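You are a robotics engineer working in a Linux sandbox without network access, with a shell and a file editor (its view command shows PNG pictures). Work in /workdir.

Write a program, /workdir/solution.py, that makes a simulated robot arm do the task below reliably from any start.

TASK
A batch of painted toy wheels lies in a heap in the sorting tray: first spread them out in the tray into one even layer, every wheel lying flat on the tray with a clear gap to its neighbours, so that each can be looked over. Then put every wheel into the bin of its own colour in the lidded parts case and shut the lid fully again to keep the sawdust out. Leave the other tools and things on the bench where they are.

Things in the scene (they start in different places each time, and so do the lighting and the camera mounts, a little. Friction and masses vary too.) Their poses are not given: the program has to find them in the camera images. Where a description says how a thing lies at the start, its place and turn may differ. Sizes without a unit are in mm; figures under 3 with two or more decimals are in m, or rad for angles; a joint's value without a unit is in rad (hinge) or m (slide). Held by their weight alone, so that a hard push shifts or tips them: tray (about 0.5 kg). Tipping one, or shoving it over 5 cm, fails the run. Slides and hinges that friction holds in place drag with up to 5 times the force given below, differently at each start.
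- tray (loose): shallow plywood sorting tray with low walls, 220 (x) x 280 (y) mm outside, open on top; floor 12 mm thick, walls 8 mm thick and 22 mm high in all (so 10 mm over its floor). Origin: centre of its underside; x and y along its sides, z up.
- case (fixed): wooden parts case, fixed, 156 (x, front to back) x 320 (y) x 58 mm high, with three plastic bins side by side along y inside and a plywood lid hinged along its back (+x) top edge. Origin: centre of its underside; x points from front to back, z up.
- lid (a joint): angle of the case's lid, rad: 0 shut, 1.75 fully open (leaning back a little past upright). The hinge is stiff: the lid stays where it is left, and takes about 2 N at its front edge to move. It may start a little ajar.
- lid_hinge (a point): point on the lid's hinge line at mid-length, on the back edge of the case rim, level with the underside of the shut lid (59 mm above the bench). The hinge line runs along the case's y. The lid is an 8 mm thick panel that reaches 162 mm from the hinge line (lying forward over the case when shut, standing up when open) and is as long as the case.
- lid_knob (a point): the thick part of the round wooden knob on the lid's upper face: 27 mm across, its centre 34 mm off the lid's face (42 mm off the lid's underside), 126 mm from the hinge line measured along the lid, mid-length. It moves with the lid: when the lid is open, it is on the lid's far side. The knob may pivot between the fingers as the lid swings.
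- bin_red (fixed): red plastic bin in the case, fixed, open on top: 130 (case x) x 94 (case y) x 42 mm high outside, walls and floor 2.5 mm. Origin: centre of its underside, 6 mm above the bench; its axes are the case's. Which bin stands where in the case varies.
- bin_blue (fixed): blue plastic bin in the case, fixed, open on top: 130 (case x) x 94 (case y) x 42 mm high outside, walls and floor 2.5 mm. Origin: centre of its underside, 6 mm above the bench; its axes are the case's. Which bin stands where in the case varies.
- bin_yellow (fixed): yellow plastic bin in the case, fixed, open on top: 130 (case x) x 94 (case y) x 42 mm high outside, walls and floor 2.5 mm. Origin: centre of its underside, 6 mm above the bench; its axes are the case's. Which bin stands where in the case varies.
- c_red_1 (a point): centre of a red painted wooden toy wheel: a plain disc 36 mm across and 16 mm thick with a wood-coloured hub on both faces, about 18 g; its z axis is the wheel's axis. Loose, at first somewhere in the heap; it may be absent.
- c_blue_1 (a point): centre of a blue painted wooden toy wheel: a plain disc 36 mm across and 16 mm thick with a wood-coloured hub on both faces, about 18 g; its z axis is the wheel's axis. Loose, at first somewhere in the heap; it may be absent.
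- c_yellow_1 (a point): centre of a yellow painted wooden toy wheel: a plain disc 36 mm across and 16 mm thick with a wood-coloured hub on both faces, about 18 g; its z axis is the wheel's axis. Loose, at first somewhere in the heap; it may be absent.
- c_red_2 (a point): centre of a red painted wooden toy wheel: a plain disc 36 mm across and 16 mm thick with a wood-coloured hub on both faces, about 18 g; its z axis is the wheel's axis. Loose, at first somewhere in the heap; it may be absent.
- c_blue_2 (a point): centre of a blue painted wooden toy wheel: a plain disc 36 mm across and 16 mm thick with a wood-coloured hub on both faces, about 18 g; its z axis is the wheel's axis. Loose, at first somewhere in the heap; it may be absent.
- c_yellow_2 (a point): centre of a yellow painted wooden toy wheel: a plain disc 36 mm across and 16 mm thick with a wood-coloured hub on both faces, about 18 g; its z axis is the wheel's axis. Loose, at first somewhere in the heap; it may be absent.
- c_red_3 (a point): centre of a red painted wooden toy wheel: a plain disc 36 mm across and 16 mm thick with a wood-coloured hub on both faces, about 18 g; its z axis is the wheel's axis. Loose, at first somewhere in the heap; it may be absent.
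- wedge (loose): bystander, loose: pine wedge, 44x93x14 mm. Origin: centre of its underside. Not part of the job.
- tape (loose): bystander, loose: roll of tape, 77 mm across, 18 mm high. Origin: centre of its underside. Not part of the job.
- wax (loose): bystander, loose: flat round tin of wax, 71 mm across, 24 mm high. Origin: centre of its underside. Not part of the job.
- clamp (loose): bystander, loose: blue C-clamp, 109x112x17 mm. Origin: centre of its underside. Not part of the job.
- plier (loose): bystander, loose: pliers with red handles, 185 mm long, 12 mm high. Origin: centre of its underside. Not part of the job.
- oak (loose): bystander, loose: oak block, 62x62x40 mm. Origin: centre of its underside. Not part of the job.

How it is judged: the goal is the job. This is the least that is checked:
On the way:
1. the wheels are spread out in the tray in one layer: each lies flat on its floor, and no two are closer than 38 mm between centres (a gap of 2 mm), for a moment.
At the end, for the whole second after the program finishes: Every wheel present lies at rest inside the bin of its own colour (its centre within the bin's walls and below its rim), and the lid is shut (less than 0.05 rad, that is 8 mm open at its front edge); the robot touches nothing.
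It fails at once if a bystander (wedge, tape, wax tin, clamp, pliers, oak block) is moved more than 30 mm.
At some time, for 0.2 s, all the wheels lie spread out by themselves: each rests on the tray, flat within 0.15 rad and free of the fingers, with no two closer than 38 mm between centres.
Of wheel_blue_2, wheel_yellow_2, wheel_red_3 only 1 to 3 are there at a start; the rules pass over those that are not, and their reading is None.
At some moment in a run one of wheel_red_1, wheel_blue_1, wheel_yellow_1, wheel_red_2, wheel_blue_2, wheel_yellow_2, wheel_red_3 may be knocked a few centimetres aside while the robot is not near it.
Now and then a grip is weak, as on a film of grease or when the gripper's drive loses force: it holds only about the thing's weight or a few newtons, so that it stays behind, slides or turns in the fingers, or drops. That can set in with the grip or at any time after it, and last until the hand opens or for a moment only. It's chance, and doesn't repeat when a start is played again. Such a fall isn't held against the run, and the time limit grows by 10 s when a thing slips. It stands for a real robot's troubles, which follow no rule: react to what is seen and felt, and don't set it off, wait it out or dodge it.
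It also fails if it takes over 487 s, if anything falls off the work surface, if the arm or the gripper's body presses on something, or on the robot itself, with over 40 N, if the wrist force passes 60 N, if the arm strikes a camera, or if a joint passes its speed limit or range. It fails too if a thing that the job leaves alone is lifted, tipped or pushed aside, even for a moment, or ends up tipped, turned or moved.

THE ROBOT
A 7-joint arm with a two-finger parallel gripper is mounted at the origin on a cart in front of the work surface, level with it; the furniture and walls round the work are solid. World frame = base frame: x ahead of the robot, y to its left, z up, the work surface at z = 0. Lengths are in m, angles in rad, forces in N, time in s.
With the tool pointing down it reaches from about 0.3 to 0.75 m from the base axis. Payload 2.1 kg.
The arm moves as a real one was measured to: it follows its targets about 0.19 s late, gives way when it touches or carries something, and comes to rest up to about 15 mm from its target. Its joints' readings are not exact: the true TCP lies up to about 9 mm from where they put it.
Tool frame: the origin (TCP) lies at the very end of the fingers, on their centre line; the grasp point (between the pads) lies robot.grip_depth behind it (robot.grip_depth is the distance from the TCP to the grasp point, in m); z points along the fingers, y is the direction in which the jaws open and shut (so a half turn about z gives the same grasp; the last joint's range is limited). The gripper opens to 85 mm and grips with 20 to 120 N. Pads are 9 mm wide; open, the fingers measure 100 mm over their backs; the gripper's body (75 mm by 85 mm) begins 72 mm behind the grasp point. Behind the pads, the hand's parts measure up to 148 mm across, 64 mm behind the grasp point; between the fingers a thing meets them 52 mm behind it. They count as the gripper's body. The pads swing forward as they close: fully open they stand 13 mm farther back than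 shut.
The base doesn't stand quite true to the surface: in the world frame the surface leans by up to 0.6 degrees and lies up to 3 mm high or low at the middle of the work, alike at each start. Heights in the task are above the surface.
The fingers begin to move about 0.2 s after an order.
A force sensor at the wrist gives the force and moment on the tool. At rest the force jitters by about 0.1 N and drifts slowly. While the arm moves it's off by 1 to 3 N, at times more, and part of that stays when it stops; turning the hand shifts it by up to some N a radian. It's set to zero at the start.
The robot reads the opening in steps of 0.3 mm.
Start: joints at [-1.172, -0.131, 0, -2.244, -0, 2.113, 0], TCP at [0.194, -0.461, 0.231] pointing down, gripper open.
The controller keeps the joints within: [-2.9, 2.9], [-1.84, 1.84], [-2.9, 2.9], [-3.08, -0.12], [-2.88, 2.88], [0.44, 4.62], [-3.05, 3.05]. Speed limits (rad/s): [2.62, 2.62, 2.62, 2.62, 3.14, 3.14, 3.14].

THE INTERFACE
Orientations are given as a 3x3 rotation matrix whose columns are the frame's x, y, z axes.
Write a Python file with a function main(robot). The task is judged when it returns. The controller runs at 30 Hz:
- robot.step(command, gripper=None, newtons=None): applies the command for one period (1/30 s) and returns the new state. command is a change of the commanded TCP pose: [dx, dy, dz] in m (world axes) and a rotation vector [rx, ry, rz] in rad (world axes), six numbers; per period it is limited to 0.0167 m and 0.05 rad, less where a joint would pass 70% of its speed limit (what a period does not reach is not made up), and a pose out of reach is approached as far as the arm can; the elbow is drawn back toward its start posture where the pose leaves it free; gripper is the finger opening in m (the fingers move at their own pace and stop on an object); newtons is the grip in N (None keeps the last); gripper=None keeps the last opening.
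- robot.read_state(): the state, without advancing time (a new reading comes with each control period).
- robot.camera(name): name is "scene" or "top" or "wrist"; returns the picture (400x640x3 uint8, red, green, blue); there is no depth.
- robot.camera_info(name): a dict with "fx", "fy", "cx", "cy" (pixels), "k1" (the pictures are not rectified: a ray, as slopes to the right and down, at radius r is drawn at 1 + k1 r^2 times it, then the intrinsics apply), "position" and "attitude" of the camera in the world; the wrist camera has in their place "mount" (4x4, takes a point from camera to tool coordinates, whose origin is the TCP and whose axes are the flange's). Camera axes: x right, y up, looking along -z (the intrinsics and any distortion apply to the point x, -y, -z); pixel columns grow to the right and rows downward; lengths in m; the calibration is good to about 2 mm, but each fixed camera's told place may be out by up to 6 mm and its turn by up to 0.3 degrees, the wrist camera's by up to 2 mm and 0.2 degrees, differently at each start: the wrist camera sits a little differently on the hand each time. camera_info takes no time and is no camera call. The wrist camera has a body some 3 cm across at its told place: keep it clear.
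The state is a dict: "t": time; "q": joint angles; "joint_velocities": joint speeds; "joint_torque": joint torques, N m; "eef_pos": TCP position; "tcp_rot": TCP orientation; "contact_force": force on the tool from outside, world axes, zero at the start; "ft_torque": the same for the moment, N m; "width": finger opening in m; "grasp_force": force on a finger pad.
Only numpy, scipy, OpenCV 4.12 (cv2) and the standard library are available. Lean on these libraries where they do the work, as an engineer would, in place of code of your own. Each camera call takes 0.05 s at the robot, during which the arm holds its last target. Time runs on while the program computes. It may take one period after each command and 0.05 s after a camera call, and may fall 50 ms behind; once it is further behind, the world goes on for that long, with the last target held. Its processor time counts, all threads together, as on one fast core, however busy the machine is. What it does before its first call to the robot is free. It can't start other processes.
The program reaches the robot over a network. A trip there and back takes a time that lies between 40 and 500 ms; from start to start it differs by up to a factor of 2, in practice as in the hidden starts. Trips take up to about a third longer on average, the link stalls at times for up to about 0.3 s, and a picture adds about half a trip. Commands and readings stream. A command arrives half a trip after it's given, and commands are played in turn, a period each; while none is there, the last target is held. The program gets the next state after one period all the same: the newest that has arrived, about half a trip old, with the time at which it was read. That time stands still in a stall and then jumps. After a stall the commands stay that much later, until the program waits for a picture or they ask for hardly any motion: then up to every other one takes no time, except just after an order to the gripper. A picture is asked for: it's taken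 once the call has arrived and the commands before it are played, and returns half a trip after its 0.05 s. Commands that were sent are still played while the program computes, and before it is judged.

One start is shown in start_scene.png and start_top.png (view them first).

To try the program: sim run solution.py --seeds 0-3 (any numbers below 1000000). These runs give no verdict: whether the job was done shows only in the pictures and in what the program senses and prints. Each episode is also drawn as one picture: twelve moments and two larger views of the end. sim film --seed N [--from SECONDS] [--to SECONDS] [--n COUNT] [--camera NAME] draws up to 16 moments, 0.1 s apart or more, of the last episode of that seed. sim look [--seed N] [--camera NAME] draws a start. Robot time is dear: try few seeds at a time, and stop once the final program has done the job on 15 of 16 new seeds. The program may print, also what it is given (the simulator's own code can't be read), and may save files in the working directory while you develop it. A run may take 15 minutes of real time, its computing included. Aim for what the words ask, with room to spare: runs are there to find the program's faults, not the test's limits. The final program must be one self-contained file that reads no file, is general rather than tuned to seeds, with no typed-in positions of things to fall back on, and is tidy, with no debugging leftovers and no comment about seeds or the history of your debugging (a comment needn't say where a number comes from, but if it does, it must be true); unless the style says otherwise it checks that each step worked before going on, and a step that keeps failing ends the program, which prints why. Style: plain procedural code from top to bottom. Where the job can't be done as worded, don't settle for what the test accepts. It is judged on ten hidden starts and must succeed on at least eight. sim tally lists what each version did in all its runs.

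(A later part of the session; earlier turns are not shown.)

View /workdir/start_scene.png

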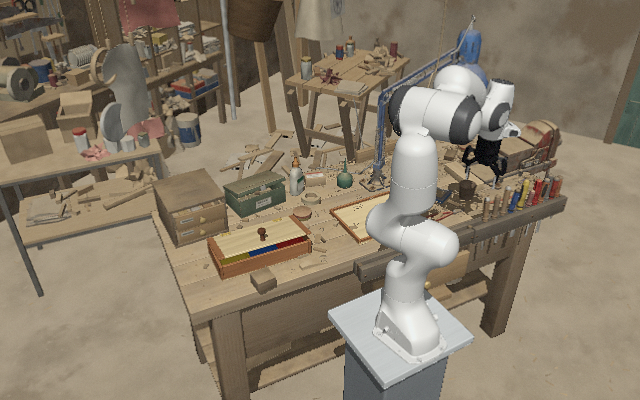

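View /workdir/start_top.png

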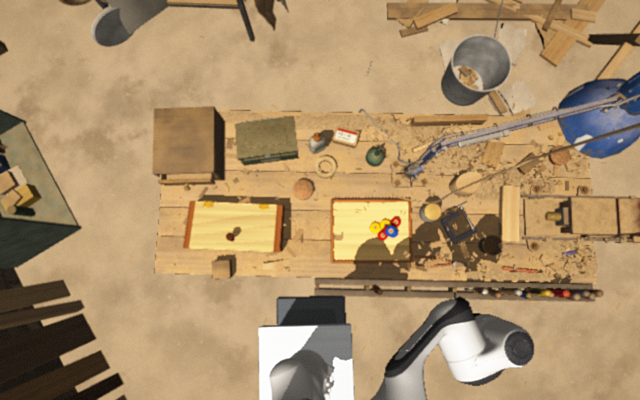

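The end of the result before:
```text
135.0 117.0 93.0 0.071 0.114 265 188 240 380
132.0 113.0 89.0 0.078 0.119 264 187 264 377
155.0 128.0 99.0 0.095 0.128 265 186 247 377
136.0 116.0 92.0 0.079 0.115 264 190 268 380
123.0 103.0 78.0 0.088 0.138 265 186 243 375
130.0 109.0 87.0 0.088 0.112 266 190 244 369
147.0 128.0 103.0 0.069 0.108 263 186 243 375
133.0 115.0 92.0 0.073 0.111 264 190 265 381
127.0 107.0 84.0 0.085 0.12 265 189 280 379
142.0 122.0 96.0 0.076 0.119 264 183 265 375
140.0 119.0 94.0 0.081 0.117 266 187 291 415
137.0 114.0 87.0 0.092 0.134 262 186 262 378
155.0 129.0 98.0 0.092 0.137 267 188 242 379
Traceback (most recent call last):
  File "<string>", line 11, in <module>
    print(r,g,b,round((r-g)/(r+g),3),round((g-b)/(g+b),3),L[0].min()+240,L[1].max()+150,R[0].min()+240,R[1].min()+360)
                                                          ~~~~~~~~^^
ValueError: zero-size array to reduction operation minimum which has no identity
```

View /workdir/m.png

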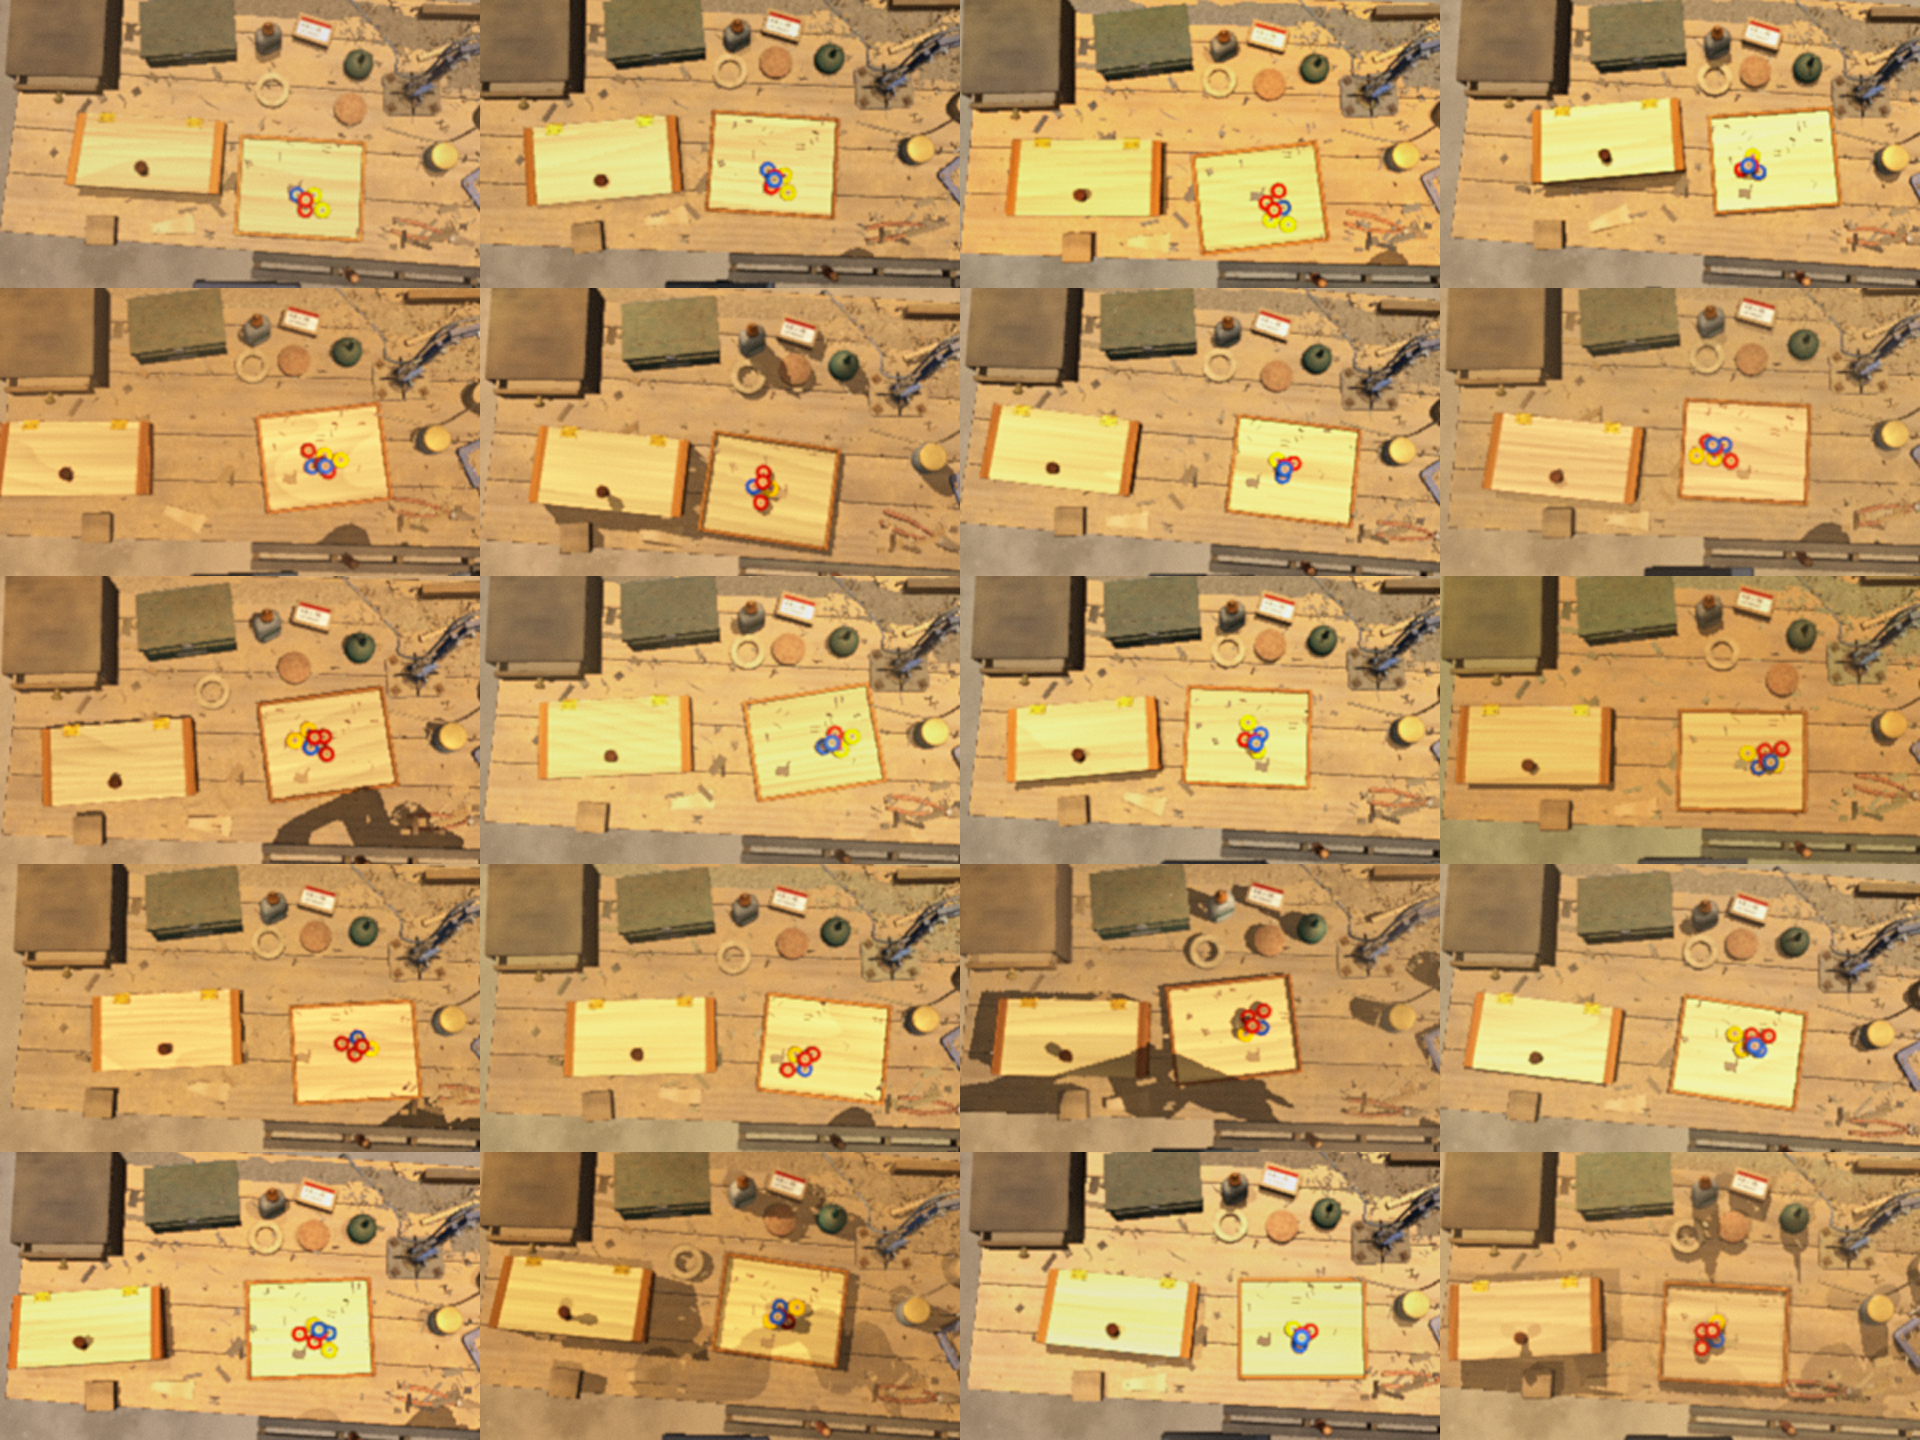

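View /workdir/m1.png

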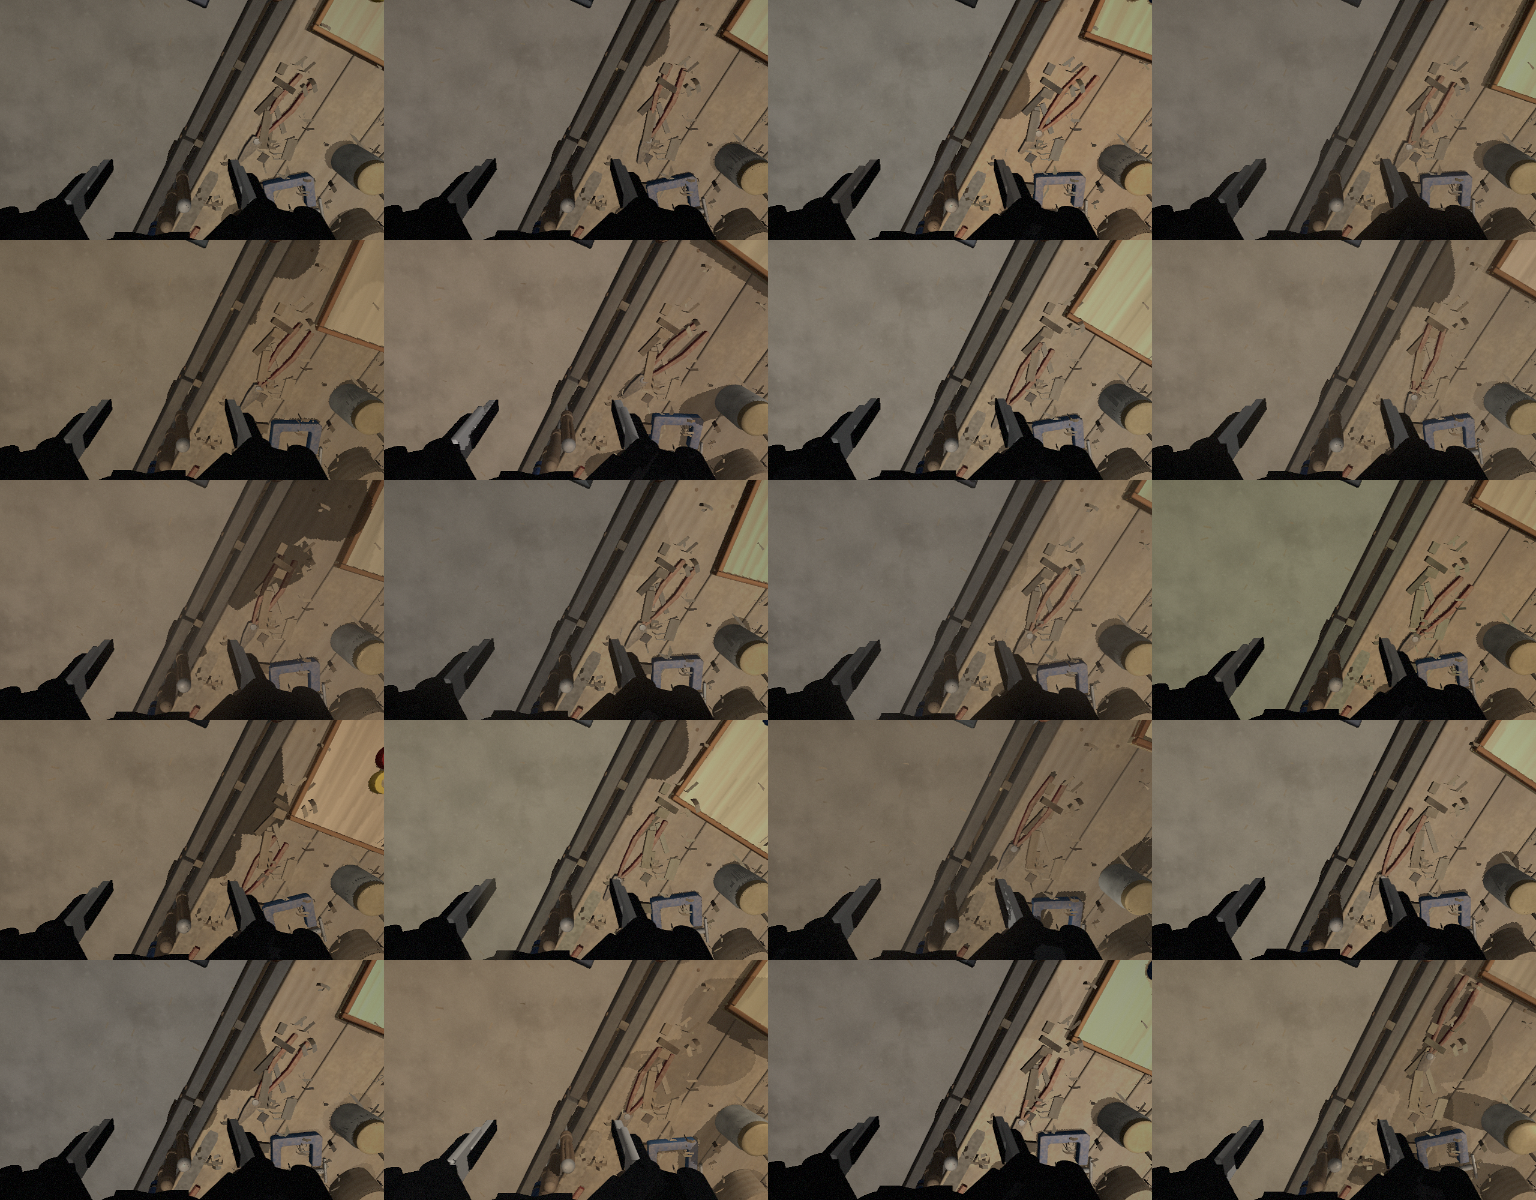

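```bash
cd /workdir; cat > p1_head.py <<'E'
"""Spread a heap of toy wheels out in their tray, sort them into the case's bins, shut the lid.

The top camera gives the rough places of the tray and the case. Everything that is gripped is
measured with the wrist camera, in the frame that the arm's own readings define.
Lengths are in m, angles in rad, forces in N.
"""
from types import SimpleNamespace

import cv2
import numpy as np
from scipy.ndimage import map_coordinates
from scipy.optimize import least_squares
from scipy.spatial.transform import Rotation

COLOURS = ("red", "blue", "yellow")
UP = np.array([0.0, 0.0, 1.0])
PERIOD = 1 / 30

WHEEL_RADIUS, WHEEL_HALF, HUB_RADIUS = 0.018, 0.008, 0.008
TRAY_HALF, TRAY_WALL, TRAY_FLOOR, TRAY_RIM = np.array([0.110, 0.140]), 0.008, 0.012, 0.022
CASE_HALF, CASE_RIM, HINGE_HEIGHT = np.array([0.078, 0.160]), 0.058, 0.059
LID_REACH, LID_THICK, BATTEN_WIDTH = 0.162, 0.008, 0.018
KNOB_REACH, KNOB_RISE, KNOB_RADIUS, KNOB_HALF = 0.126, 0.042, 0.0135, 0.007
BIN_HALF, BIN_PITCH, BIN_FLOOR, BIN_RIM = np.array([0.0625, 0.0445]), 0.099, 0.0085, 0.048


class Failure(Exception):
    """A step kept failing; the message says which."""


# ---------------------------------------------------------------- geometry

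def turn(vector):
    return Rotation.from_rotvec(vector).as_matrix()


def turn_between(start, end):
    return Rotation.from_matrix(end @ start.T).as_rotvec()


def hand_down(yaw, lean=0.0):
    """Tool attitude pointing down. The camera is on the -x side; `lean` swings the fingertips to +x."""
    return turn(yaw * UP) @ np.diag([1.0, -1.0, -1.0]) @ turn([0.0, lean, 0.0])


def to_world(thing, points):
    return np.asarray(points) @ turn(thing.yaw * UP).T + thing.pos


def to_local(thing, points):
    return (np.asarray(points) - thing.pos) @ turn(thing.yaw * UP)


def on_lid(angle, reach, y, rise):
    """Case coordinates of points `reach` from the hinge line and `rise` off the lid's underside."""
    c, s = np.cos(angle), np.sin(angle)
    return np.stack(np.broadcast_arrays(CASE_HALF[0] - reach * c + rise * s, y,
                                        HINGE_HEIGHT + reach * s + rise * c), axis=-1)


def project(view, points):
    local = (np.asarray(points) - view.pos) @ view.rot
    slope = local[..., :2] * [1, -1] / -local[..., 2:]
    slope = slope * (1 + view.k1 * np.minimum((slope ** 2).sum(-1, keepdims=True), 2.0))
    return slope * view.focal + view.centre


def rays(view, pixels):
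    drawn = (np.asarray(pixels) - view.centre) / view.focal
    slope = drawn
    for _ in range(3):
        slope = drawn / (1 + view.k1 * (slope ** 2).sum(-1, keepdims=True))
    return np.concatenate([slope * [1, -1], -np.ones_like(slope[..., :1])], axis=-1) @ view.rot.T


def at_height(view, pixels, height):
    ray = rays(view, pixels)
    return view.pos + ray * (height - view.pos[2]) / ray[..., 2:]


def sample(image, pixels):
    return map_coordinates(image, [pixels[..., 1], pixels[..., 0]], order=1, mode="nearest")


# ---------------------------------------------------------------- pictures

def make_view(image, info, state=None):
    """A picture with its camera pose and colour ratios, which shadows hardly change."""
    view = SimpleNamespace(focal=np.array([info["fx"], info["fy"]]), k1=info["k1"],
                           centre=np.array([info["cx"], info["cy"]]), size=np.array(image.shape[1::-1]))
    if "mount" in info:
        view.pos = state["eef_pos"] + state["tcp_rot"] @ info["mount"][:3, 3]
        view.rot = state["tcp_rot"] @ info["mount"][:3, :3]
        fingertips = state["eef_pos"] - 0.004 * state["tcp_rot"][:, 2]
        view.last_row = project(view, fingertips)[1]
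    else:
        view.pos, view.rot, view.last_row = info["position"], info["attitude"], view.size[1] - 1
    r, g, b = cv2.split(cv2.GaussianBlur(image.astype(np.float32), (0, 0), 0.6))
    redness, yellowness, view.blueness = (r - g) / (r + g + 6), (g - b) / (g + b + 6), (b - r) / (b + r + 6)
    view.brown = np.clip((redness - np.median(redness[:int(view.last_row)]) - 0.025) / 0.06, 0, 1)
    lit = (np.maximum(r, b) - 20) / 40
    view.paint = {"red": np.minimum(redness - 0.36, lit),
                  "blue": np.minimum(view.blueness - 0.17, lit),
                  "yellow": np.minimum(np.minimum(yellowness - 0.28, 2 * (0.175 - redness)), lit)}
    return view


def in_sight(view, pixels):
    """Whether pixels lie in the part of the picture that the fingers never cover."""
    return np.all((pixels > 2) & (pixels < [view.size[0] - 3, view.last_row]), axis=-1)


# ---------------------------------------------------------------- finding the tray and the case

def tray_pattern():
    """Points of the tray, labelled 1 on its brown rim and 0 on the pale wood to both sides."""
    points, labels = [], []
    for inset, height, label in ((-0.003, TRAY_RIM, 0), (0.003, TRAY_RIM, 1),
                                 (0.005, TRAY_RIM, 1), (0.012, TRAY_FLOOR, 0)):
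        x, y = TRAY_HALF - inset
        for t in np.linspace(-0.95, 0.95, 24):
            points += [(x, t * y, height), (-x, t * y, height), (t * x, y, height), (t * x, -y, height)]
            labels += [label] * 4
    return np.array(points), np.array(labels)


def lid_pattern(angle):
    """Points of the lid, labelled 1 on its brown end battens and knob and 0 just beside them."""
    outer, inner, gap = CASE_HALF[1], CASE_HALF[1] - BATTEN_WIDTH, 0.003
    rows = []
    for side in (-1, 1):
        for reach in np.linspace(0.012, LID_REACH - 0.01, 14):
            rows += [(reach, side * y, LID_THICK, label) for y, label in
                     ((outer + gap, 0), (outer - gap, 1), (inner + gap, 1), (inner - gap, 0))]
        for y in np.linspace(inner + 0.004, outer - 0.004, 6):
            rows += [(reach, side * y, LID_THICK, label) for reach, label in
                     ((-gap, 0), (gap, 1), (LID_REACH - gap, 1))]
    for t in np.linspace(0, 2 * np.pi, 32, endpoint=False):
        rows += [(KNOB_REACH + r * np.cos(t), r * np.sin(t), KNOB_RISE, label) for r, label in
                 ((KNOB_RADIUS - gap, 1), (KNOB_RADIUS + gap, 0))]
    reach, y, rise, labels = np.array(rows).T
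    return on_lid(angle, reach, y, rise), labels


def search_bench(view, pattern, avoid=None):
    """Rough pose of a pattern anywhere in the arm's reach, by correlation on a plan of the bench."""
    points, labels = pattern
    cell, half = 0.003, 64
    x, y = np.meshgrid(np.arange(0.25, 0.80, cell), np.arange(-0.65, 0.65, cell), indexing="ij")
    places = np.dstack([x, y, np.full_like(x, np.median(points[:, 2]))])
    plan = sample(view.brown, project(view, places))
    if avoid is not None:
        plan[np.all(np.abs(to_local(avoid, places)[..., :2]) < TRAY_HALF + 0.005, axis=-1)] = 0
    weights = np.where(labels > 0, 1 / labels.sum(), -1 / (1 - labels).sum())
    best = None
    for yaw in np.arange(-0.6, 0.61, 0.03):
        kernel = np.zeros((2 * half + 1, 2 * half + 1), np.float32)
        cells = np.round((points @ turn(yaw * UP).T)[:, :2] / cell).astype(int) + half
        np.add.at(kernel, tuple(cells.T), weights)
        score = cv2.filter2D(plan, -1, kernel, borderType=cv2.BORDER_CONSTANT)
        at = np.unravel_index(score.argmax(), score.shape)
        if best is None or score[at] > best.match:
            best = SimpleNamespace(pos=places[at] * [1, 1, 0], yaw=yaw, angle=0.0, match=score[at])
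    return best


def fit_pattern(views, pattern, guess, slack):
    """Refine x, y, z, yaw and lid angle on close views; `slack` is how far each may be from the guess."""
    start = np.r_[guess.pos, guess.yaw, guess.angle]

    def unpack(x):
        return SimpleNamespace(pos=x[:3], yaw=x[3], angle=x[4])

    def misfit(x, images, seen):
        points, labels = pattern(x[4])
        points = to_world(unpack(x), points)
        return np.concatenate([(sample(image, project(view, points)) - labels)[mask]
                               for view, image, mask in zip(views, images, seen)])

    x = start
    for blur in (8, 4, 2, 1):
        images = [cv2.GaussianBlur(view.brown, (0, 0), blur) for view in views]
        seen = [in_sight(view, project(view, to_world(unpack(x), pattern(x[4])[0]))) for view in views]
        x = least_squares(lambda x: np.r_[misfit(x, images, seen), 0.3 * (x - start) / slack], x,
                          x_scale=[0.001, 0.001, 0.002, 0.01, 0.02], max_nfev=15).x
    found = unpack(x)
    found.match = 1 - 2 * np.abs(misfit(x, images, seen)).mean()
    return found


# ---------------------------------------------------------------- finding wheels

RIM_TURNS = np.linspace(0, 2 * np.pi, 40, endpoint=False)
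RIM_CIRCLE = np.c_[np.cos(RIM_TURNS), np.sin(RIM_TURNS)]


def wheel_outline(view, pose):
    """Pixels of both rims of a wheel; a pose is its centre and the turn of its axis from upright."""
    frame = turn([pose[3], pose[4], 0.0])
    rim = pose[:3] + WHEEL_RADIUS * RIM_CIRCLE @ frame[:, :2].T
    return project(view, np.r_[rim + WHEEL_HALF * frame[:, 2], rim - WHEEL_HALF * frame[:, 2]])


def outline_misfit(view, pose, pixels):
    """Distance of pixels outside a wheel's silhouette, and the silhouette's normal there."""
    beyond = pixels @ RIM_CIRCLE.T - (wheel_outline(view, pose) @ RIM_CIRCLE.T).max(0)
    return beyond.max(1), beyond.argmax(1)


def hub_misfit(view, pose, hub_rays):
    """Distance, in pixels, of rays from the edge of a wheel's upper hub."""
    axis = turn([pose[3], pose[4], 0.0])[:, 2]
    face = pose[:3] + WHEEL_HALF * axis - view.pos
    depth = face @ axis / (hub_rays @ axis)
    radius = np.linalg.norm(hub_rays * depth[:, None] - face, axis=1)
    return (radius - HUB_RADIUS) * view.focal[0] / np.abs(depth)


def paint_edges(paint):
    """Sub-pixel points where a paint ends, and the directions that lead out of it."""
    points = []
    for step in ((1, 0), (0, 1)):
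        here, there = paint[:-1, :-1], paint[step[1]:, step[0]:][:paint.shape[0] - 1, :paint.shape[1] - 1]
        v, u = np.nonzero((here > 0) != (there > 0))
        points.append(np.c_[u, v] + np.outer(here[v, u] / (here[v, u] - there[v, u]), step))
    points = np.concatenate(points)
    smooth = cv2.GaussianBlur((paint > 0).astype(np.float32), (0, 0), 1.2)
    normals = np.stack([sample(smooth, points - d) - sample(smooth, points + d) for d in np.eye(2)], axis=1)
    return points, normals / (np.linalg.norm(normals, axis=1, keepdims=True) + 1e-9)


def fit_wheel(view, pose, edges, hub, height_slack):
    """Fit a wheel's pose to the edge of its hub and to what shows of its silhouette."""
    points, normals = edges
    centre = project(view, pose[:3])
    radius = np.ptp(wheel_outline(view, pose), axis=0).max() / 2
    near = np.linalg.norm(points - centre, axis=1) < 1.6 * radius
    points, normals, hub_rays, start = points[near], normals[near], rays(view, hub), pose

    def on_outline(pose, band):
        distance, sector = outline_misfit(view, pose, points)
        return (np.abs(distance) < band) & ((normals * RIM_CIRCLE[sector]).sum(1) > 0.75), sector

    for band in (0.25 * radius, 0.1 * radius, 1.2):
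        rim = points[on_outline(pose, band)[0]]
        pose = least_squares(
            lambda p: np.r_[hub_misfit(view, p, hub_rays), outline_misfit(view, p, rim)[0],
                            (p[2] - start[2]) / height_slack, 3 * (p[3:] - start[3:])],
            pose, loss="soft_l1", f_scale=0.4, x_scale=[0.001, 0.001, 0.005, 0.1, 0.1], max_nfev=8).x
    agree, sector = on_outline(pose, 0.9)
    hub_error = np.abs(hub_misfit(view, pose, hub_rays)).mean() if len(hub) else 0.0
    axis = turn([pose[3], pose[4], 0.0])[:, 2]
    axis = axis * np.copysign(1, axis[2])
    return SimpleNamespace(pose=pose, pos=pose[:3].copy(), axis=axis, tilt=np.arccos(min(axis[2], 1.0)),
                           hub_error=hub_error, outline=len(set(sector[agree] // 2)) / (len(RIM_TURNS) // 2))


def wheel_from_hub(view, contour, edges, floor):
    """The wheel whose hub is this hole in the paint, or None if the hole is no whole hub."""
    centre, axes, _ = cv2.fitEllipse(contour)
    centre, length = np.array(centre), max(axes) - 1
    ray = rays(view, centre)
    face = view.pos + ray * 2 * HUB_RADIUS * view.focal[0] / max(length, 1)
    if not -0.04 < face[2] - floor < 0.11 or cv2.contourArea(contour) < 0.85 * np.pi * np.prod(axes) / 4:
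        return None
    around = np.median(sample(view.blueness, centre + 0.33 * min(axes) * RIM_CIRCLE))
    if sample(view.blueness, centre[None])[0] < around + 0.08:  # a hub has a grey axle hole
        return None
    near = edges[0][np.linalg.norm(edges[0] - centre, axis=1) < 0.6 * length + 2]
    hub = near[np.linalg.norm(near[:, None] - contour[:, 0], axis=2).min(1) < 1.1]
    best = None
    for tilt in np.r_[[[0.0, 0.0]], 0.6 * RIM_CIRCLE[::10], 1.2 * RIM_CIRCLE[::5]]:
        pose = np.r_[face - WHEEL_HALF * turn([*tilt, 0.0])[:, 2], tilt]
        if np.abs(hub_misfit(view, pose, rays(view, hub))).mean() > 0.16 * length:
            continue
        wheel = fit_wheel(view, pose, edges, hub, 0.03)
        if wheel.hub_error < 0.5 and (best is None or wheel.outline > best.outline + 0.15):
            best = wheel
        if best is not None and best.outline > 0.6:
            break
    return best


def wheel_on_edge(view, pixel, edges, floor):
    """The best fit of a wheel standing on its tread to a patch of paint."""
    centre = at_height(view, pixel, floor + WHEEL_RADIUS)
    fits = [fit_wheel(view, np.r_[centre, tilt], edges, np.empty((0, 2)), 0.001)
            for tilt in np.pi / 2 * RIM_CIRCLE[:20:3]]
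    return max(fits, key=lambda wheel: wheel.outline)


def find_wheels(view, floor, inside):
    """Wheels in a region, and points of paint there that belong to wheels too hidden to measure."""
    wheels, hidden = [], [np.empty((0, 3))]
    wheel_area = np.pi * (WHEEL_RADIUS * view.focal[0] / (view.pos[2] - floor)) ** 2
    for colour, paint in view.paint.items():
        mask = (paint > 0).astype(np.uint8)
        edges = paint_edges(paint)
        contours, nesting = cv2.findContours(mask, cv2.RETR_CCOMP, cv2.CHAIN_APPROX_NONE)
        for index, contour in enumerate(contours):
            if nesting[0, index, 3] < 0 or not 0.05 < cv2.contourArea(contour) / wheel_area < 0.6:
                continue
            if inside(at_height(view, contour[:, 0].mean(0), floor + 2 * WHEEL_HALF)):
                wheel = wheel_from_hub(view, contour, edges, floor)
                if wheel is not None:
                    wheel.colour = colour
                    wheels.append(wheel)
                    hull = cv2.convexHull(np.round(wheel_outline(view, wheel.pose)).astype(np.int32))
                    cv2.fillConvexPoly(mask, hull, 0)
        mask = cv2.morphologyEx(mask, cv2.MORPH_OPEN, np.ones((5, 5), np.uint8))
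        count, patches, stats, centres = cv2.connectedComponentsWithStats(mask)
        for index in range(1, count):
            share = stats[index, cv2.CC_STAT_AREA] / wheel_area
            if share < 0.08 or not inside(at_height(view, centres[index], floor + 2 * WHEEL_HALF)):
                continue
            wheel = wheel_on_edge(view, centres[index], edges, floor) if 0.45 < share < 1.3 else None
            if wheel is not None and wheel.outline > 0.75 and wheel.tilt > 0.9:
                wheel.colour = colour
                wheels.append(wheel)
            else:
                pixels = np.argwhere(patches == index)[::7, ::-1]
                hidden.append(at_height(view, pixels, floor + 2 * WHEEL_HALF))
    return wheels, np.concatenate(hidden)
E
cat > t1.py <<'E'
from p1_head import *
import pickle,glob,time
np.set_printoptions(precision=4,suppress=True,linewidth=170)
def drawp(im,v,th,pat):
    for p,l in zip(project(v,to_world(th,pat[0])),pat[1]): cv2.circle(im,tuple(np.round(p).astype(int).tolist()),0,(0,255,0) if l else (255,0,255),-1)
def draww(im,v,ws):
    for w in ws: cv2.polylines(im,[cv2.convexHull(np.round(wheel_outline(v,w.pose)*16).astype(np.int32))],True,(0,255,0),1,cv2.LINE_AA,4)
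if __name__=='__main__':
  out=[]
  for f in sorted(glob.glob('d/e2*')):
    inf,top,pics,log=pickle.load(open(f,'rb'))
    t=time.time();tv=make_view(top,inf['top']);tray=search_bench(tv,tray_pattern());case=search_bench(tv,lid_pattern(0.1),tray);print(tray,case,time.time()-t)
    V=[make_view(im,inf['wrist'],s) for im,s in pics]
    t=time.time();tray=fit_pattern(V[:1],lambda a:tray_pattern(),tray,np.array([.02,.02,.01,.1,1]));print(tray,time.time()-t)
    case.angle=.1;case=fit_pattern(V[5:],lid_pattern,case,np.array([.02,.02,.01,.1,.3]));print(case)
    ims=[p[0].copy() for p in pics];drawp(ims[0],V[0],tray,tray_pattern());drawp(ims[5],V[5],case,lid_pattern(case.angle));drawp(ims[6],V[6],case,lid_pattern(case.angle))
    for i in range(5):
        t=time.time();ws,h=find_wheels(V[i],tray.pos[2]+.012,lambda p:np.all(np.abs(to_local(tray,p)[:2])<TRAY_HALF));print(i,len(h),'%.2f'%(time.time()-t))
        for w in ws:print('   ',w.colour,w.pos*1000,'%.2f %.2f %.2f'%(w.tilt,w.hub_error,w.outline))
        draww(ims[i],V[i],ws)
    out.append(np.hstack([ims[0],ims[2],ims[6]]))
    s=pics[0][1];print(project(V[0],s['eef_pos']+np.array([[-.0045,.0425,-.013],[-.0045,-.0425,-.013]])@s['tcp_rot'].T),V[0].last_row)
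  cv2.imwrite('m.png',np.vstack(out)[...,::-1])
E
python3 t1.py
```

View /workdir/m.png

```text
namespace(pos=array([ 0.508, -0.122,  0.   ]), yaw=np.float64(-0.11999999999999955), angle=0.0, match=np.float32(0.6189145)) namespace(pos=array([0.514, 0.229, 0.   ]), yaw=np.float64(-0.14999999999999958), angle=0.0, match=np.float32(0.4535595)) 0.46140122413635254
namespace(pos=array([ 0.5112, -0.133 ,  0.0032]), yaw=np.float64(-0.1207794282815224), angle=np.float64(0.0), match=np.float64(0.9904686276978153)) 0.0940103530883789
namespace(pos=array([0.512 , 0.2221, 0.0076]), yaw=np.float64(-0.11298062176908386), angle=np.float64(0.1908184561660062), match=np.float64(0.7774743474407877))
0 379 0.68
    yellow [ 566.5443 -138.2814   29.0805] 0.28 0.24 0.50
1 934 0.82
    yellow [ 568.586  -135.8971   23.6078] 0.14 0.38 0.40
2 778 0.68
    red [542.4895 -61.6782  27.9324] 0.19 0.44 0.50
    blue [ 538.3108 -113.8103   43.3042] 0.93 0.00 1.00
3 570 0.79
    blue [ 529.8347 -109.4878   60.1361] 0.15 0.50 0.45
    blue [518.3205 -85.3085  15.2402] 0.92 0.00 0.85
    yellow [ 566.8243 -131.0672   24.6497] 0.16 0.44 0.55
4 1302 0.58
[[187.1724 258.7223]
 [376.5531 258.7695]] 258.91649992672205
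namespace(pos=array([ 0.457, -0.182,  0.   ]), yaw=np.float64(-0.14999999999999958), angle=0.0, match=np.float32(0.7261623)) namespace(pos=array([0.562, 0.154, 0.   ]), yaw=np.float64(5.551115123125783e-16), angle=0.0, match=np.float32(0.5255391)) 0.4160313606262207
namespace(pos=array([ 0.4612, -0.1917,  0.0045]), yaw=np.float64(-0.14302242241131113), angle=np.float64(0.0), match=np.float64(0.9934422029236029)) 0.10268473625183105
namespace(pos=array([0.5408, 0.1306, 0.0043]), yaw=np.float64(-0.2243595656557386), angle=np.float64(0.08365234844217408), match=np.float64(0.48764194147125806))
0 387 0.69
1 1009 0.72
2 1249 0.64
3 843 0.59
    red [ 453.769  -145.8722   55.4591] 0.42 0.42 0.45
4 568 0.54
    red [ 457.377  -149.8838   47.3512] 0.17 0.31 0.40
    red [ 414.2902 -153.7461   27.4031] 0.16 0.43 0.45
[[187.1834 258.7205]
 [376.5642 258.7677]] 258.91479595708654
namespace(pos=array([ 0.466, -0.2  ,  0.   ]), yaw=np.float64(-0.14999999999999958), angle=0.0, match=np.float32(0.6381168)) namespace(pos=array([0.541, 0.322, 0.   ]), yaw=np.float64(0.06000000000000061), angle=0.0, match=np.float32(0.48402676)) 0.36818909645080566
namespace(pos=array([ 0.4775, -0.2138,  0.0039]), yaw=np.float64(-0.1389089456215553), angle=np.float64(0.0), match=np.float64(0.9892050328226053)) 0.09593677520751953
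namespace(pos=array([0.5483, 0.3134, 0.0162]), yaw=np.float64(0.09592088512932628), angle=np.float64(0.10481223073194176), match=np.float64(0.7417437165207674))
0 182 0.59
    blue [ 463.2877 -235.6185   67.1118] 0.35 0.34 0.35
    yellow [ 476.0333 -290.0613   20.9445] 0.24 0.18 0.60
1 894 0.74
2 618 0.86
    red [ 455.9182 -256.0047    5.0997] 0.95 0.00 0.80
    yellow [ 477.7305 -283.6284   19.6313] 0.14 0.42 0.60
3 576 0.59
    blue [ 463.8678 -230.4225   64.1497] 0.38 0.42 0.25
    yellow [ 475.4999 -280.2043   23.1621] 0.11 0.46 0.55
4 720 0.26
[[187.183  258.7205]
 [376.5649 258.7678]] 258.91487840194696
```

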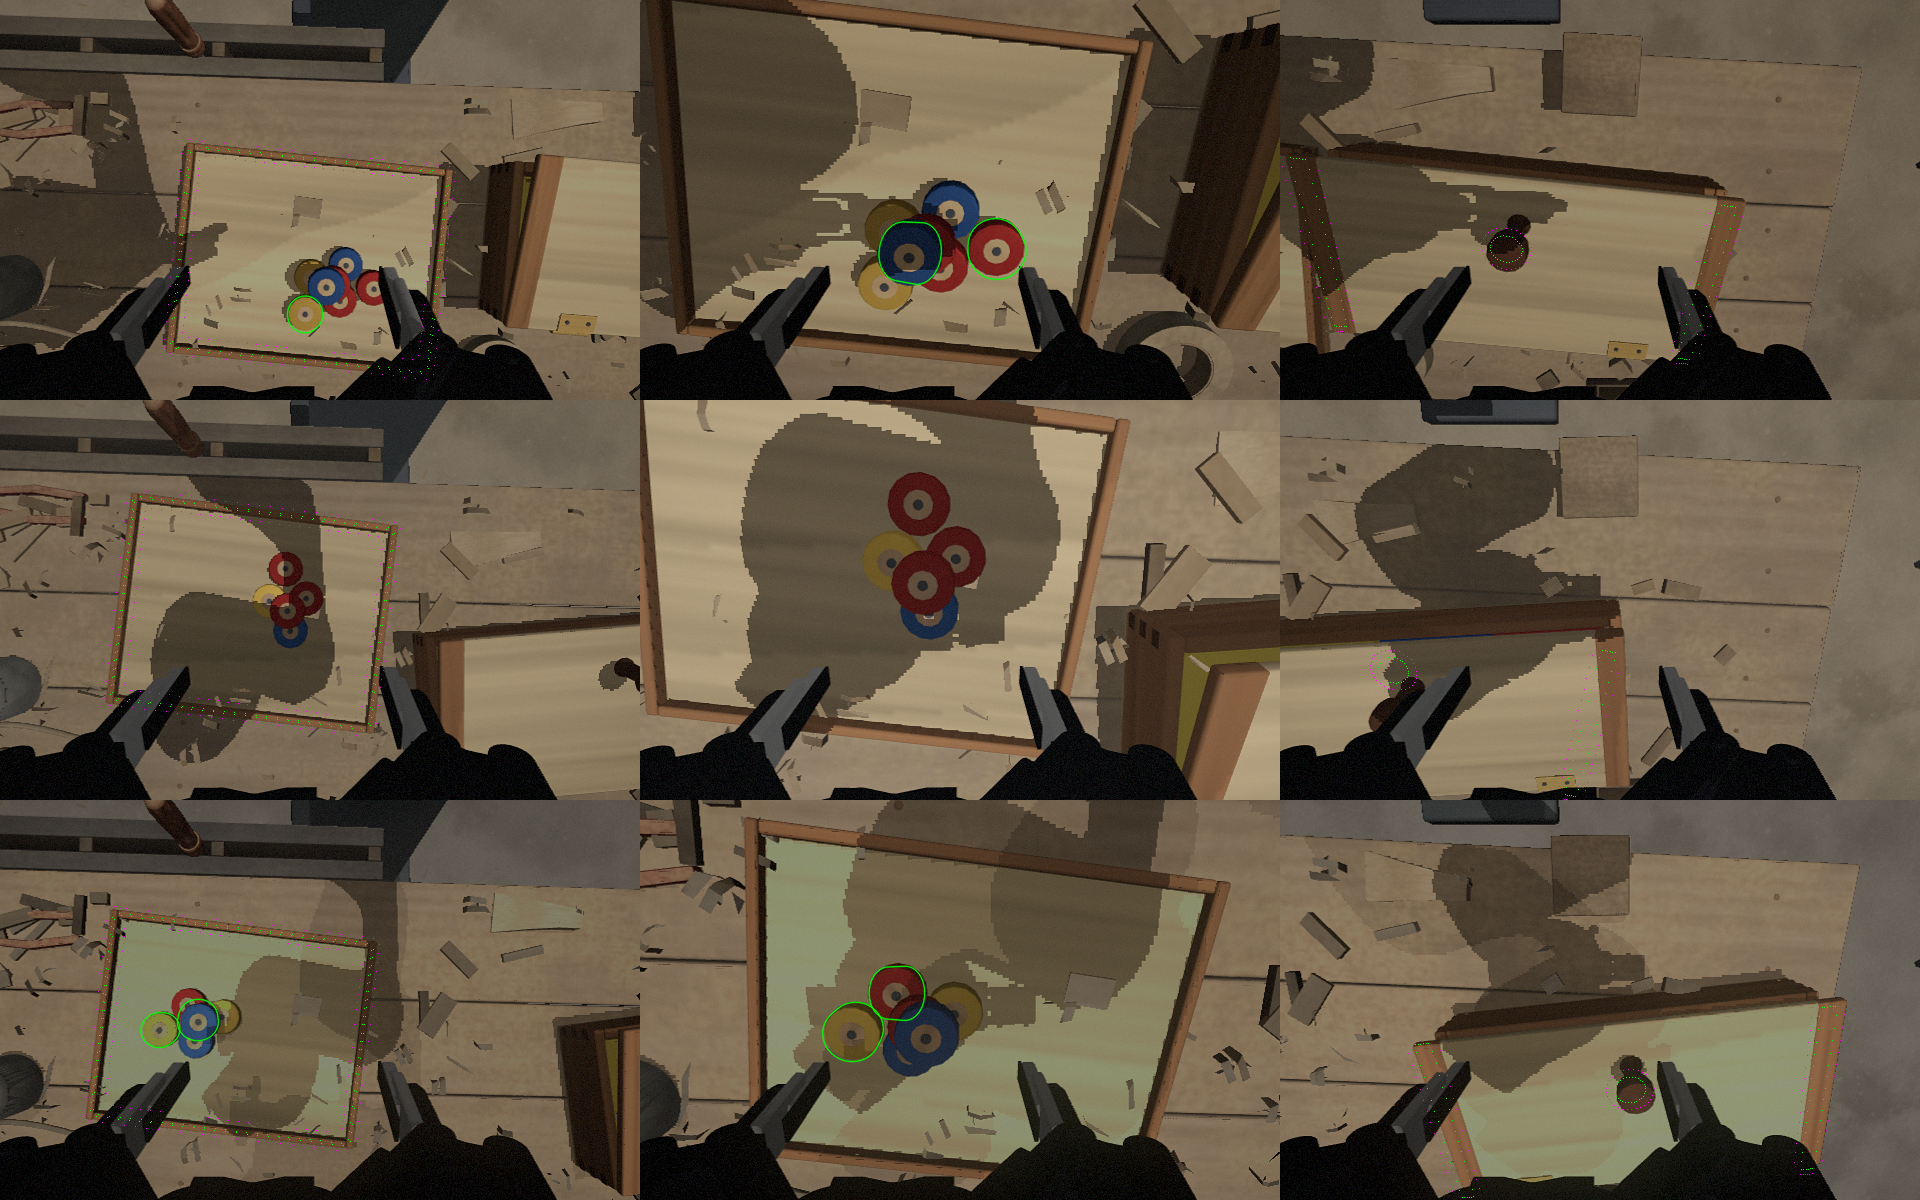

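```bash
cd /workdir; cat > t2.py <<'E'
from t1 import *
o=[]
for f,pts in zip(sorted(glob.glob('d/e2*')),([(2,'red',356,251),(3,'yellow',204,216),(3,'blue',265,234),(4,'red',356,188)],[(2,'red',278,104),(3,'red',387,150)],[(2,'yellow',211,234),(3,'yellow',230,158),(2,'blue',286,238)])):
    inf,top,pics,log=pickle.load(open(f,'rb'))
    for i,c,u,v in pts:
        V=make_view(pics[i][0],inf['wrist'],pics[i][1]);P,N=paint_edges(V.paint[c]);d=np.linalg.norm(P-[u,v],axis=1)
        h=P[(d<19)&(d>8)];e=cv2.fitEllipse(h.astype(np.float32));P2=P[(d>22)&(d<36)&(np.abs(P[:,1]-v+2)<8)]
        print(c,np.round(e[1],2),np.round(np.ptp(P2[:,0]),2),max(e[1])/np.ptp(P2[:,0])*18, pics[i][0][v,u],pics[i][0][v,u+8],pics[i][0][v,u+21])
    im=pics[1][0];o.append(cv2.resize(cv2.convertScaleAbs(np.hstack([im[250:310,150:210],im[250:310,360:420],pics[4][0][240:300,255:315]]),alpha=2),None,fx=8,fy=8,interpolation=cv2.INTER_NEAREST))
cv2.imwrite('m.png',np.vstack(o)[...,::-1])
E
python3 t2.py
```

View /workdir/m.png

```text
red [25.35 27.42] 62.28 7.925659524372342 [60 62 64] [160 135  99] [129  38  37]
yellow [25.75 28.38] 63.25 8.077042083450774 [54 55 56] [152 125  91] [154 122  57]
blue [29.98 32.53] 66.24 8.838930963023676 [60 64 65] [159 134 100] [ 41  66 106]
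red [27.66 28.86] 58.12 8.937043178567233 [54 53 58] [146 120  86] [115  32  29]
red [30.13 31.09] 61.43 9.108518062663695 [38 44 46] [93 73 55] [74 21 21]
red [28.43 29.81] 60.7 8.838668855572816 [31 36 38] [93 74 55] [74 27 25]
yellow [24.44 27.18] 59.2 8.263628601681924 [45 46 42] [107  86  60] [115  94  43]
yellow [27.36 29.19] 61.3 8.572194851946717 [48 47 45] [106  86  62] [128 103  47]
blue [29.78 32.08] 66.68 8.659957144108255 [39 37 35] [87 69 47] [29 39 58]
```

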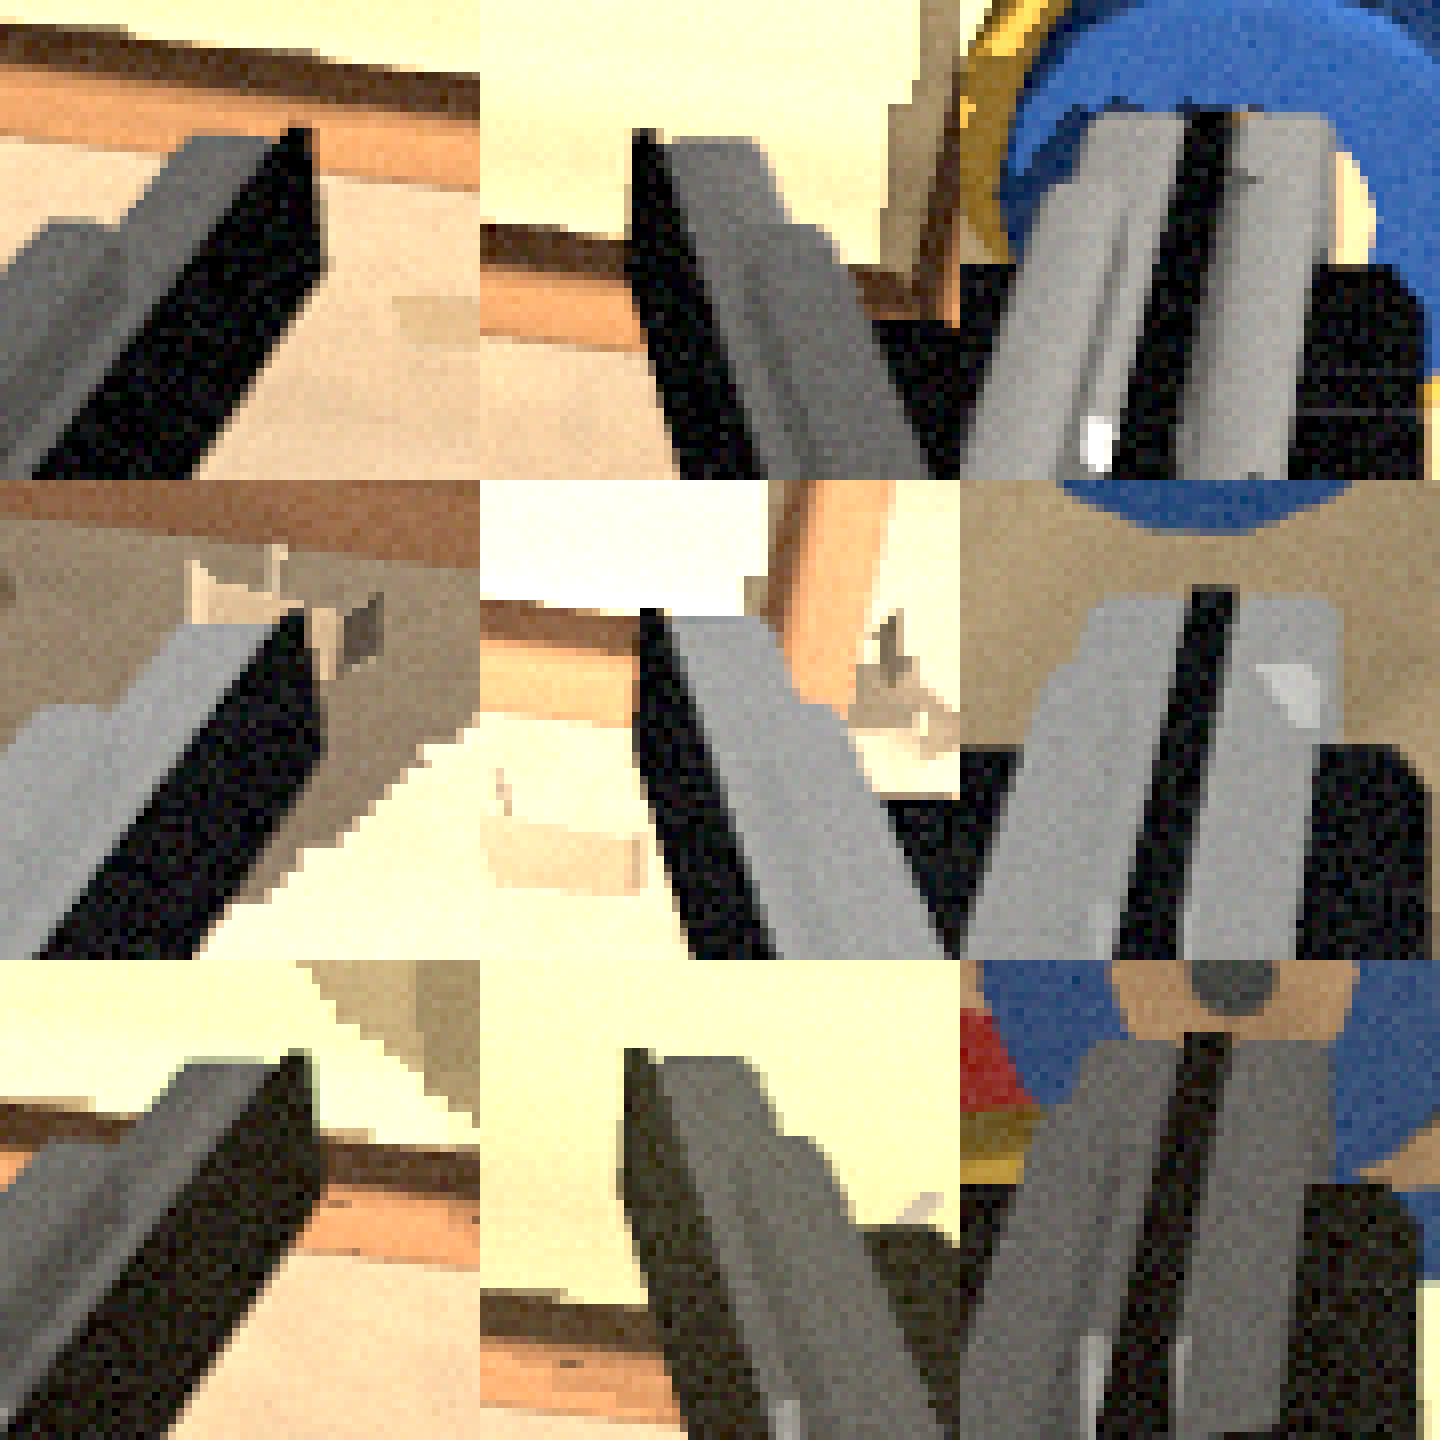

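```bash
cd /workdir; python3 - <<'E'
s=open('p1_head.py').read()
s=s.replace("""    return points, normals / (np.linalg.norm(normals, axis=1, keepdims=True) + 1e-9)""","""    normals /= np.linalg.norm(normals, axis=1, keepdims=True) + 1e-9
    return points + EDGE_SHIFT * normals, normals""")
s=s.replace("RIM_TURNS = ","EDGE_SHIFT = 0.35  # pixels by which the paint thresholds shrink a patch\nRIM_TURNS = ",1).replace("yellowness - 0.28","yellowness - 0.265").replace("0.018, 0.008, 0.008","0.018, 0.008, 0.0086")
s=s.replace("axis=2).min(1) < 1.1]","axis=2).min(1) < 1.5]")
open('p1_head.py','w').write(s)
E
cat > t3.py <<'E'
from t1 import *
import p1_head as H
D=[pickle.load(open(f,'rb')) for f in sorted(glob.glob('d/e2*'))]
for hr in (.0083,.0085,.0087,.009):
    H.HUB_RADIUS=hr;R=[]
    for inf,top,pics,log in D:
        for i in range(5):
            V=make_view(pics[i][0],inf['wrist'],pics[i][1]);ws,h=find_wheels(V,.016,lambda p:abs(p[0]-.5)<.1 and abs(p[1]+.17)<.15)
            R+=[(w.tilt,w.hub_error,w.outline) for w in ws]
            if hr==.0085:
                print(i,len(h))
                for w in ws:print('   ',w.colour,w.pos*1000,'%.2f %.2f %.2f'%(w.tilt,w.hub_error,w.outline))
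    print(hr,len(R),np.median(R,0))
E
python3 t3.py
```

```text
0.0083 20 [0.0621 0.2306 0.85  ]
0 263
    blue [ 534.6203 -116.3022   40.5708] 0.05 0.25 1.00
    yellow [ 573.9507 -140.6189    0.94  ] 0.18 0.19 0.85
1 447
    red [545.0614 -62.3217  13.966 ] 0.04 0.30 1.00
    blue [ 533.5795 -114.0402   48.7027] 0.04 0.33 1.00
    yellow [ 569.6723 -136.4227   16.7394] 0.06 0.18 0.80
2 843
    red [547.6966 -60.9282  13.0575] 0.03 0.46 1.00
    blue [ 539.3151 -114.386    55.7655] 0.87 0.14 0.25
3 307
    red [543.8728 -55.2351  14.6173] 0.06 0.48 0.85
    blue [ 532.6485 -107.359    48.585 ] 0.01 0.50 1.00
    blue [517.5828 -86.1669  17.3831] 0.97 0.00 0.85
    yellow [ 569.466  -130.3477   16.0106] 0.03 0.14 0.90
4 1004
    red [543.1649 -66.6992  16.9053] 0.03 0.28 0.95
0 187
    red [ 458.5156 -154.0468   30.1836] 0.03 0.12 0.90
    red [ 414.5375 -156.9243   11.709 ] 0.03 0.14 1.00
1 469
    red [ 458.5086 -150.3012   33.8361] 0.03 0.25 0.90
    red [ 414.5173 -153.0956   14.8272] 0.02 0.29 1.00
2 579
    red [ 460.143  -149.097    32.7589] 0.03 0.40 0.95
    red [ 415.4875 -151.5445   16.9742] 0.01 0.29 1.00
3 570
    red [ 457.6711 -143.2068   32.7901] 0.02 0.38 0.95
    red [ 413.0852 -146.0458   15.1603] 0.02 0.41 1.00
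4 568
    red [ 457.6612 -154.667    31.7964] 0.02 0.49 0.90
    red [ 412.6635 -157.6665   13.9274] 0.02 0.48 0.95
0 186
    blue [ 467.3436 -244.0939   35.6974] 0.14 0.16 0.95
    yellow [ 477.6943 -297.9654   -1.4139] 0.06 0.17 1.00
1 396
    blue [ 467.4746 -234.1036   45.0823] 0.05 0.37 1.00
    yellow [ 477.5195 -285.9629   12.2447] 0.01 0.20 1.00
2 267
    red [ 455.1151 -255.0734    9.0578] 0.91 0.00 0.80
    blue [ 470.1505 -233.3847   45.3372] 0.11 0.45 0.75
    yellow [ 479.4913 -284.8345   13.1366] 0.02 0.14 1.00
3 940
    yellow [ 477.31   -279.8894   13.7266] 0.02 0.13 1.00
4 724
0.0085 30 [0.0326 0.2687 0.95  ]
0.0087 31 [0.0339 0.2101 0.95  ]
0.009 28 [0.0437 0.225  0.95  ]
```

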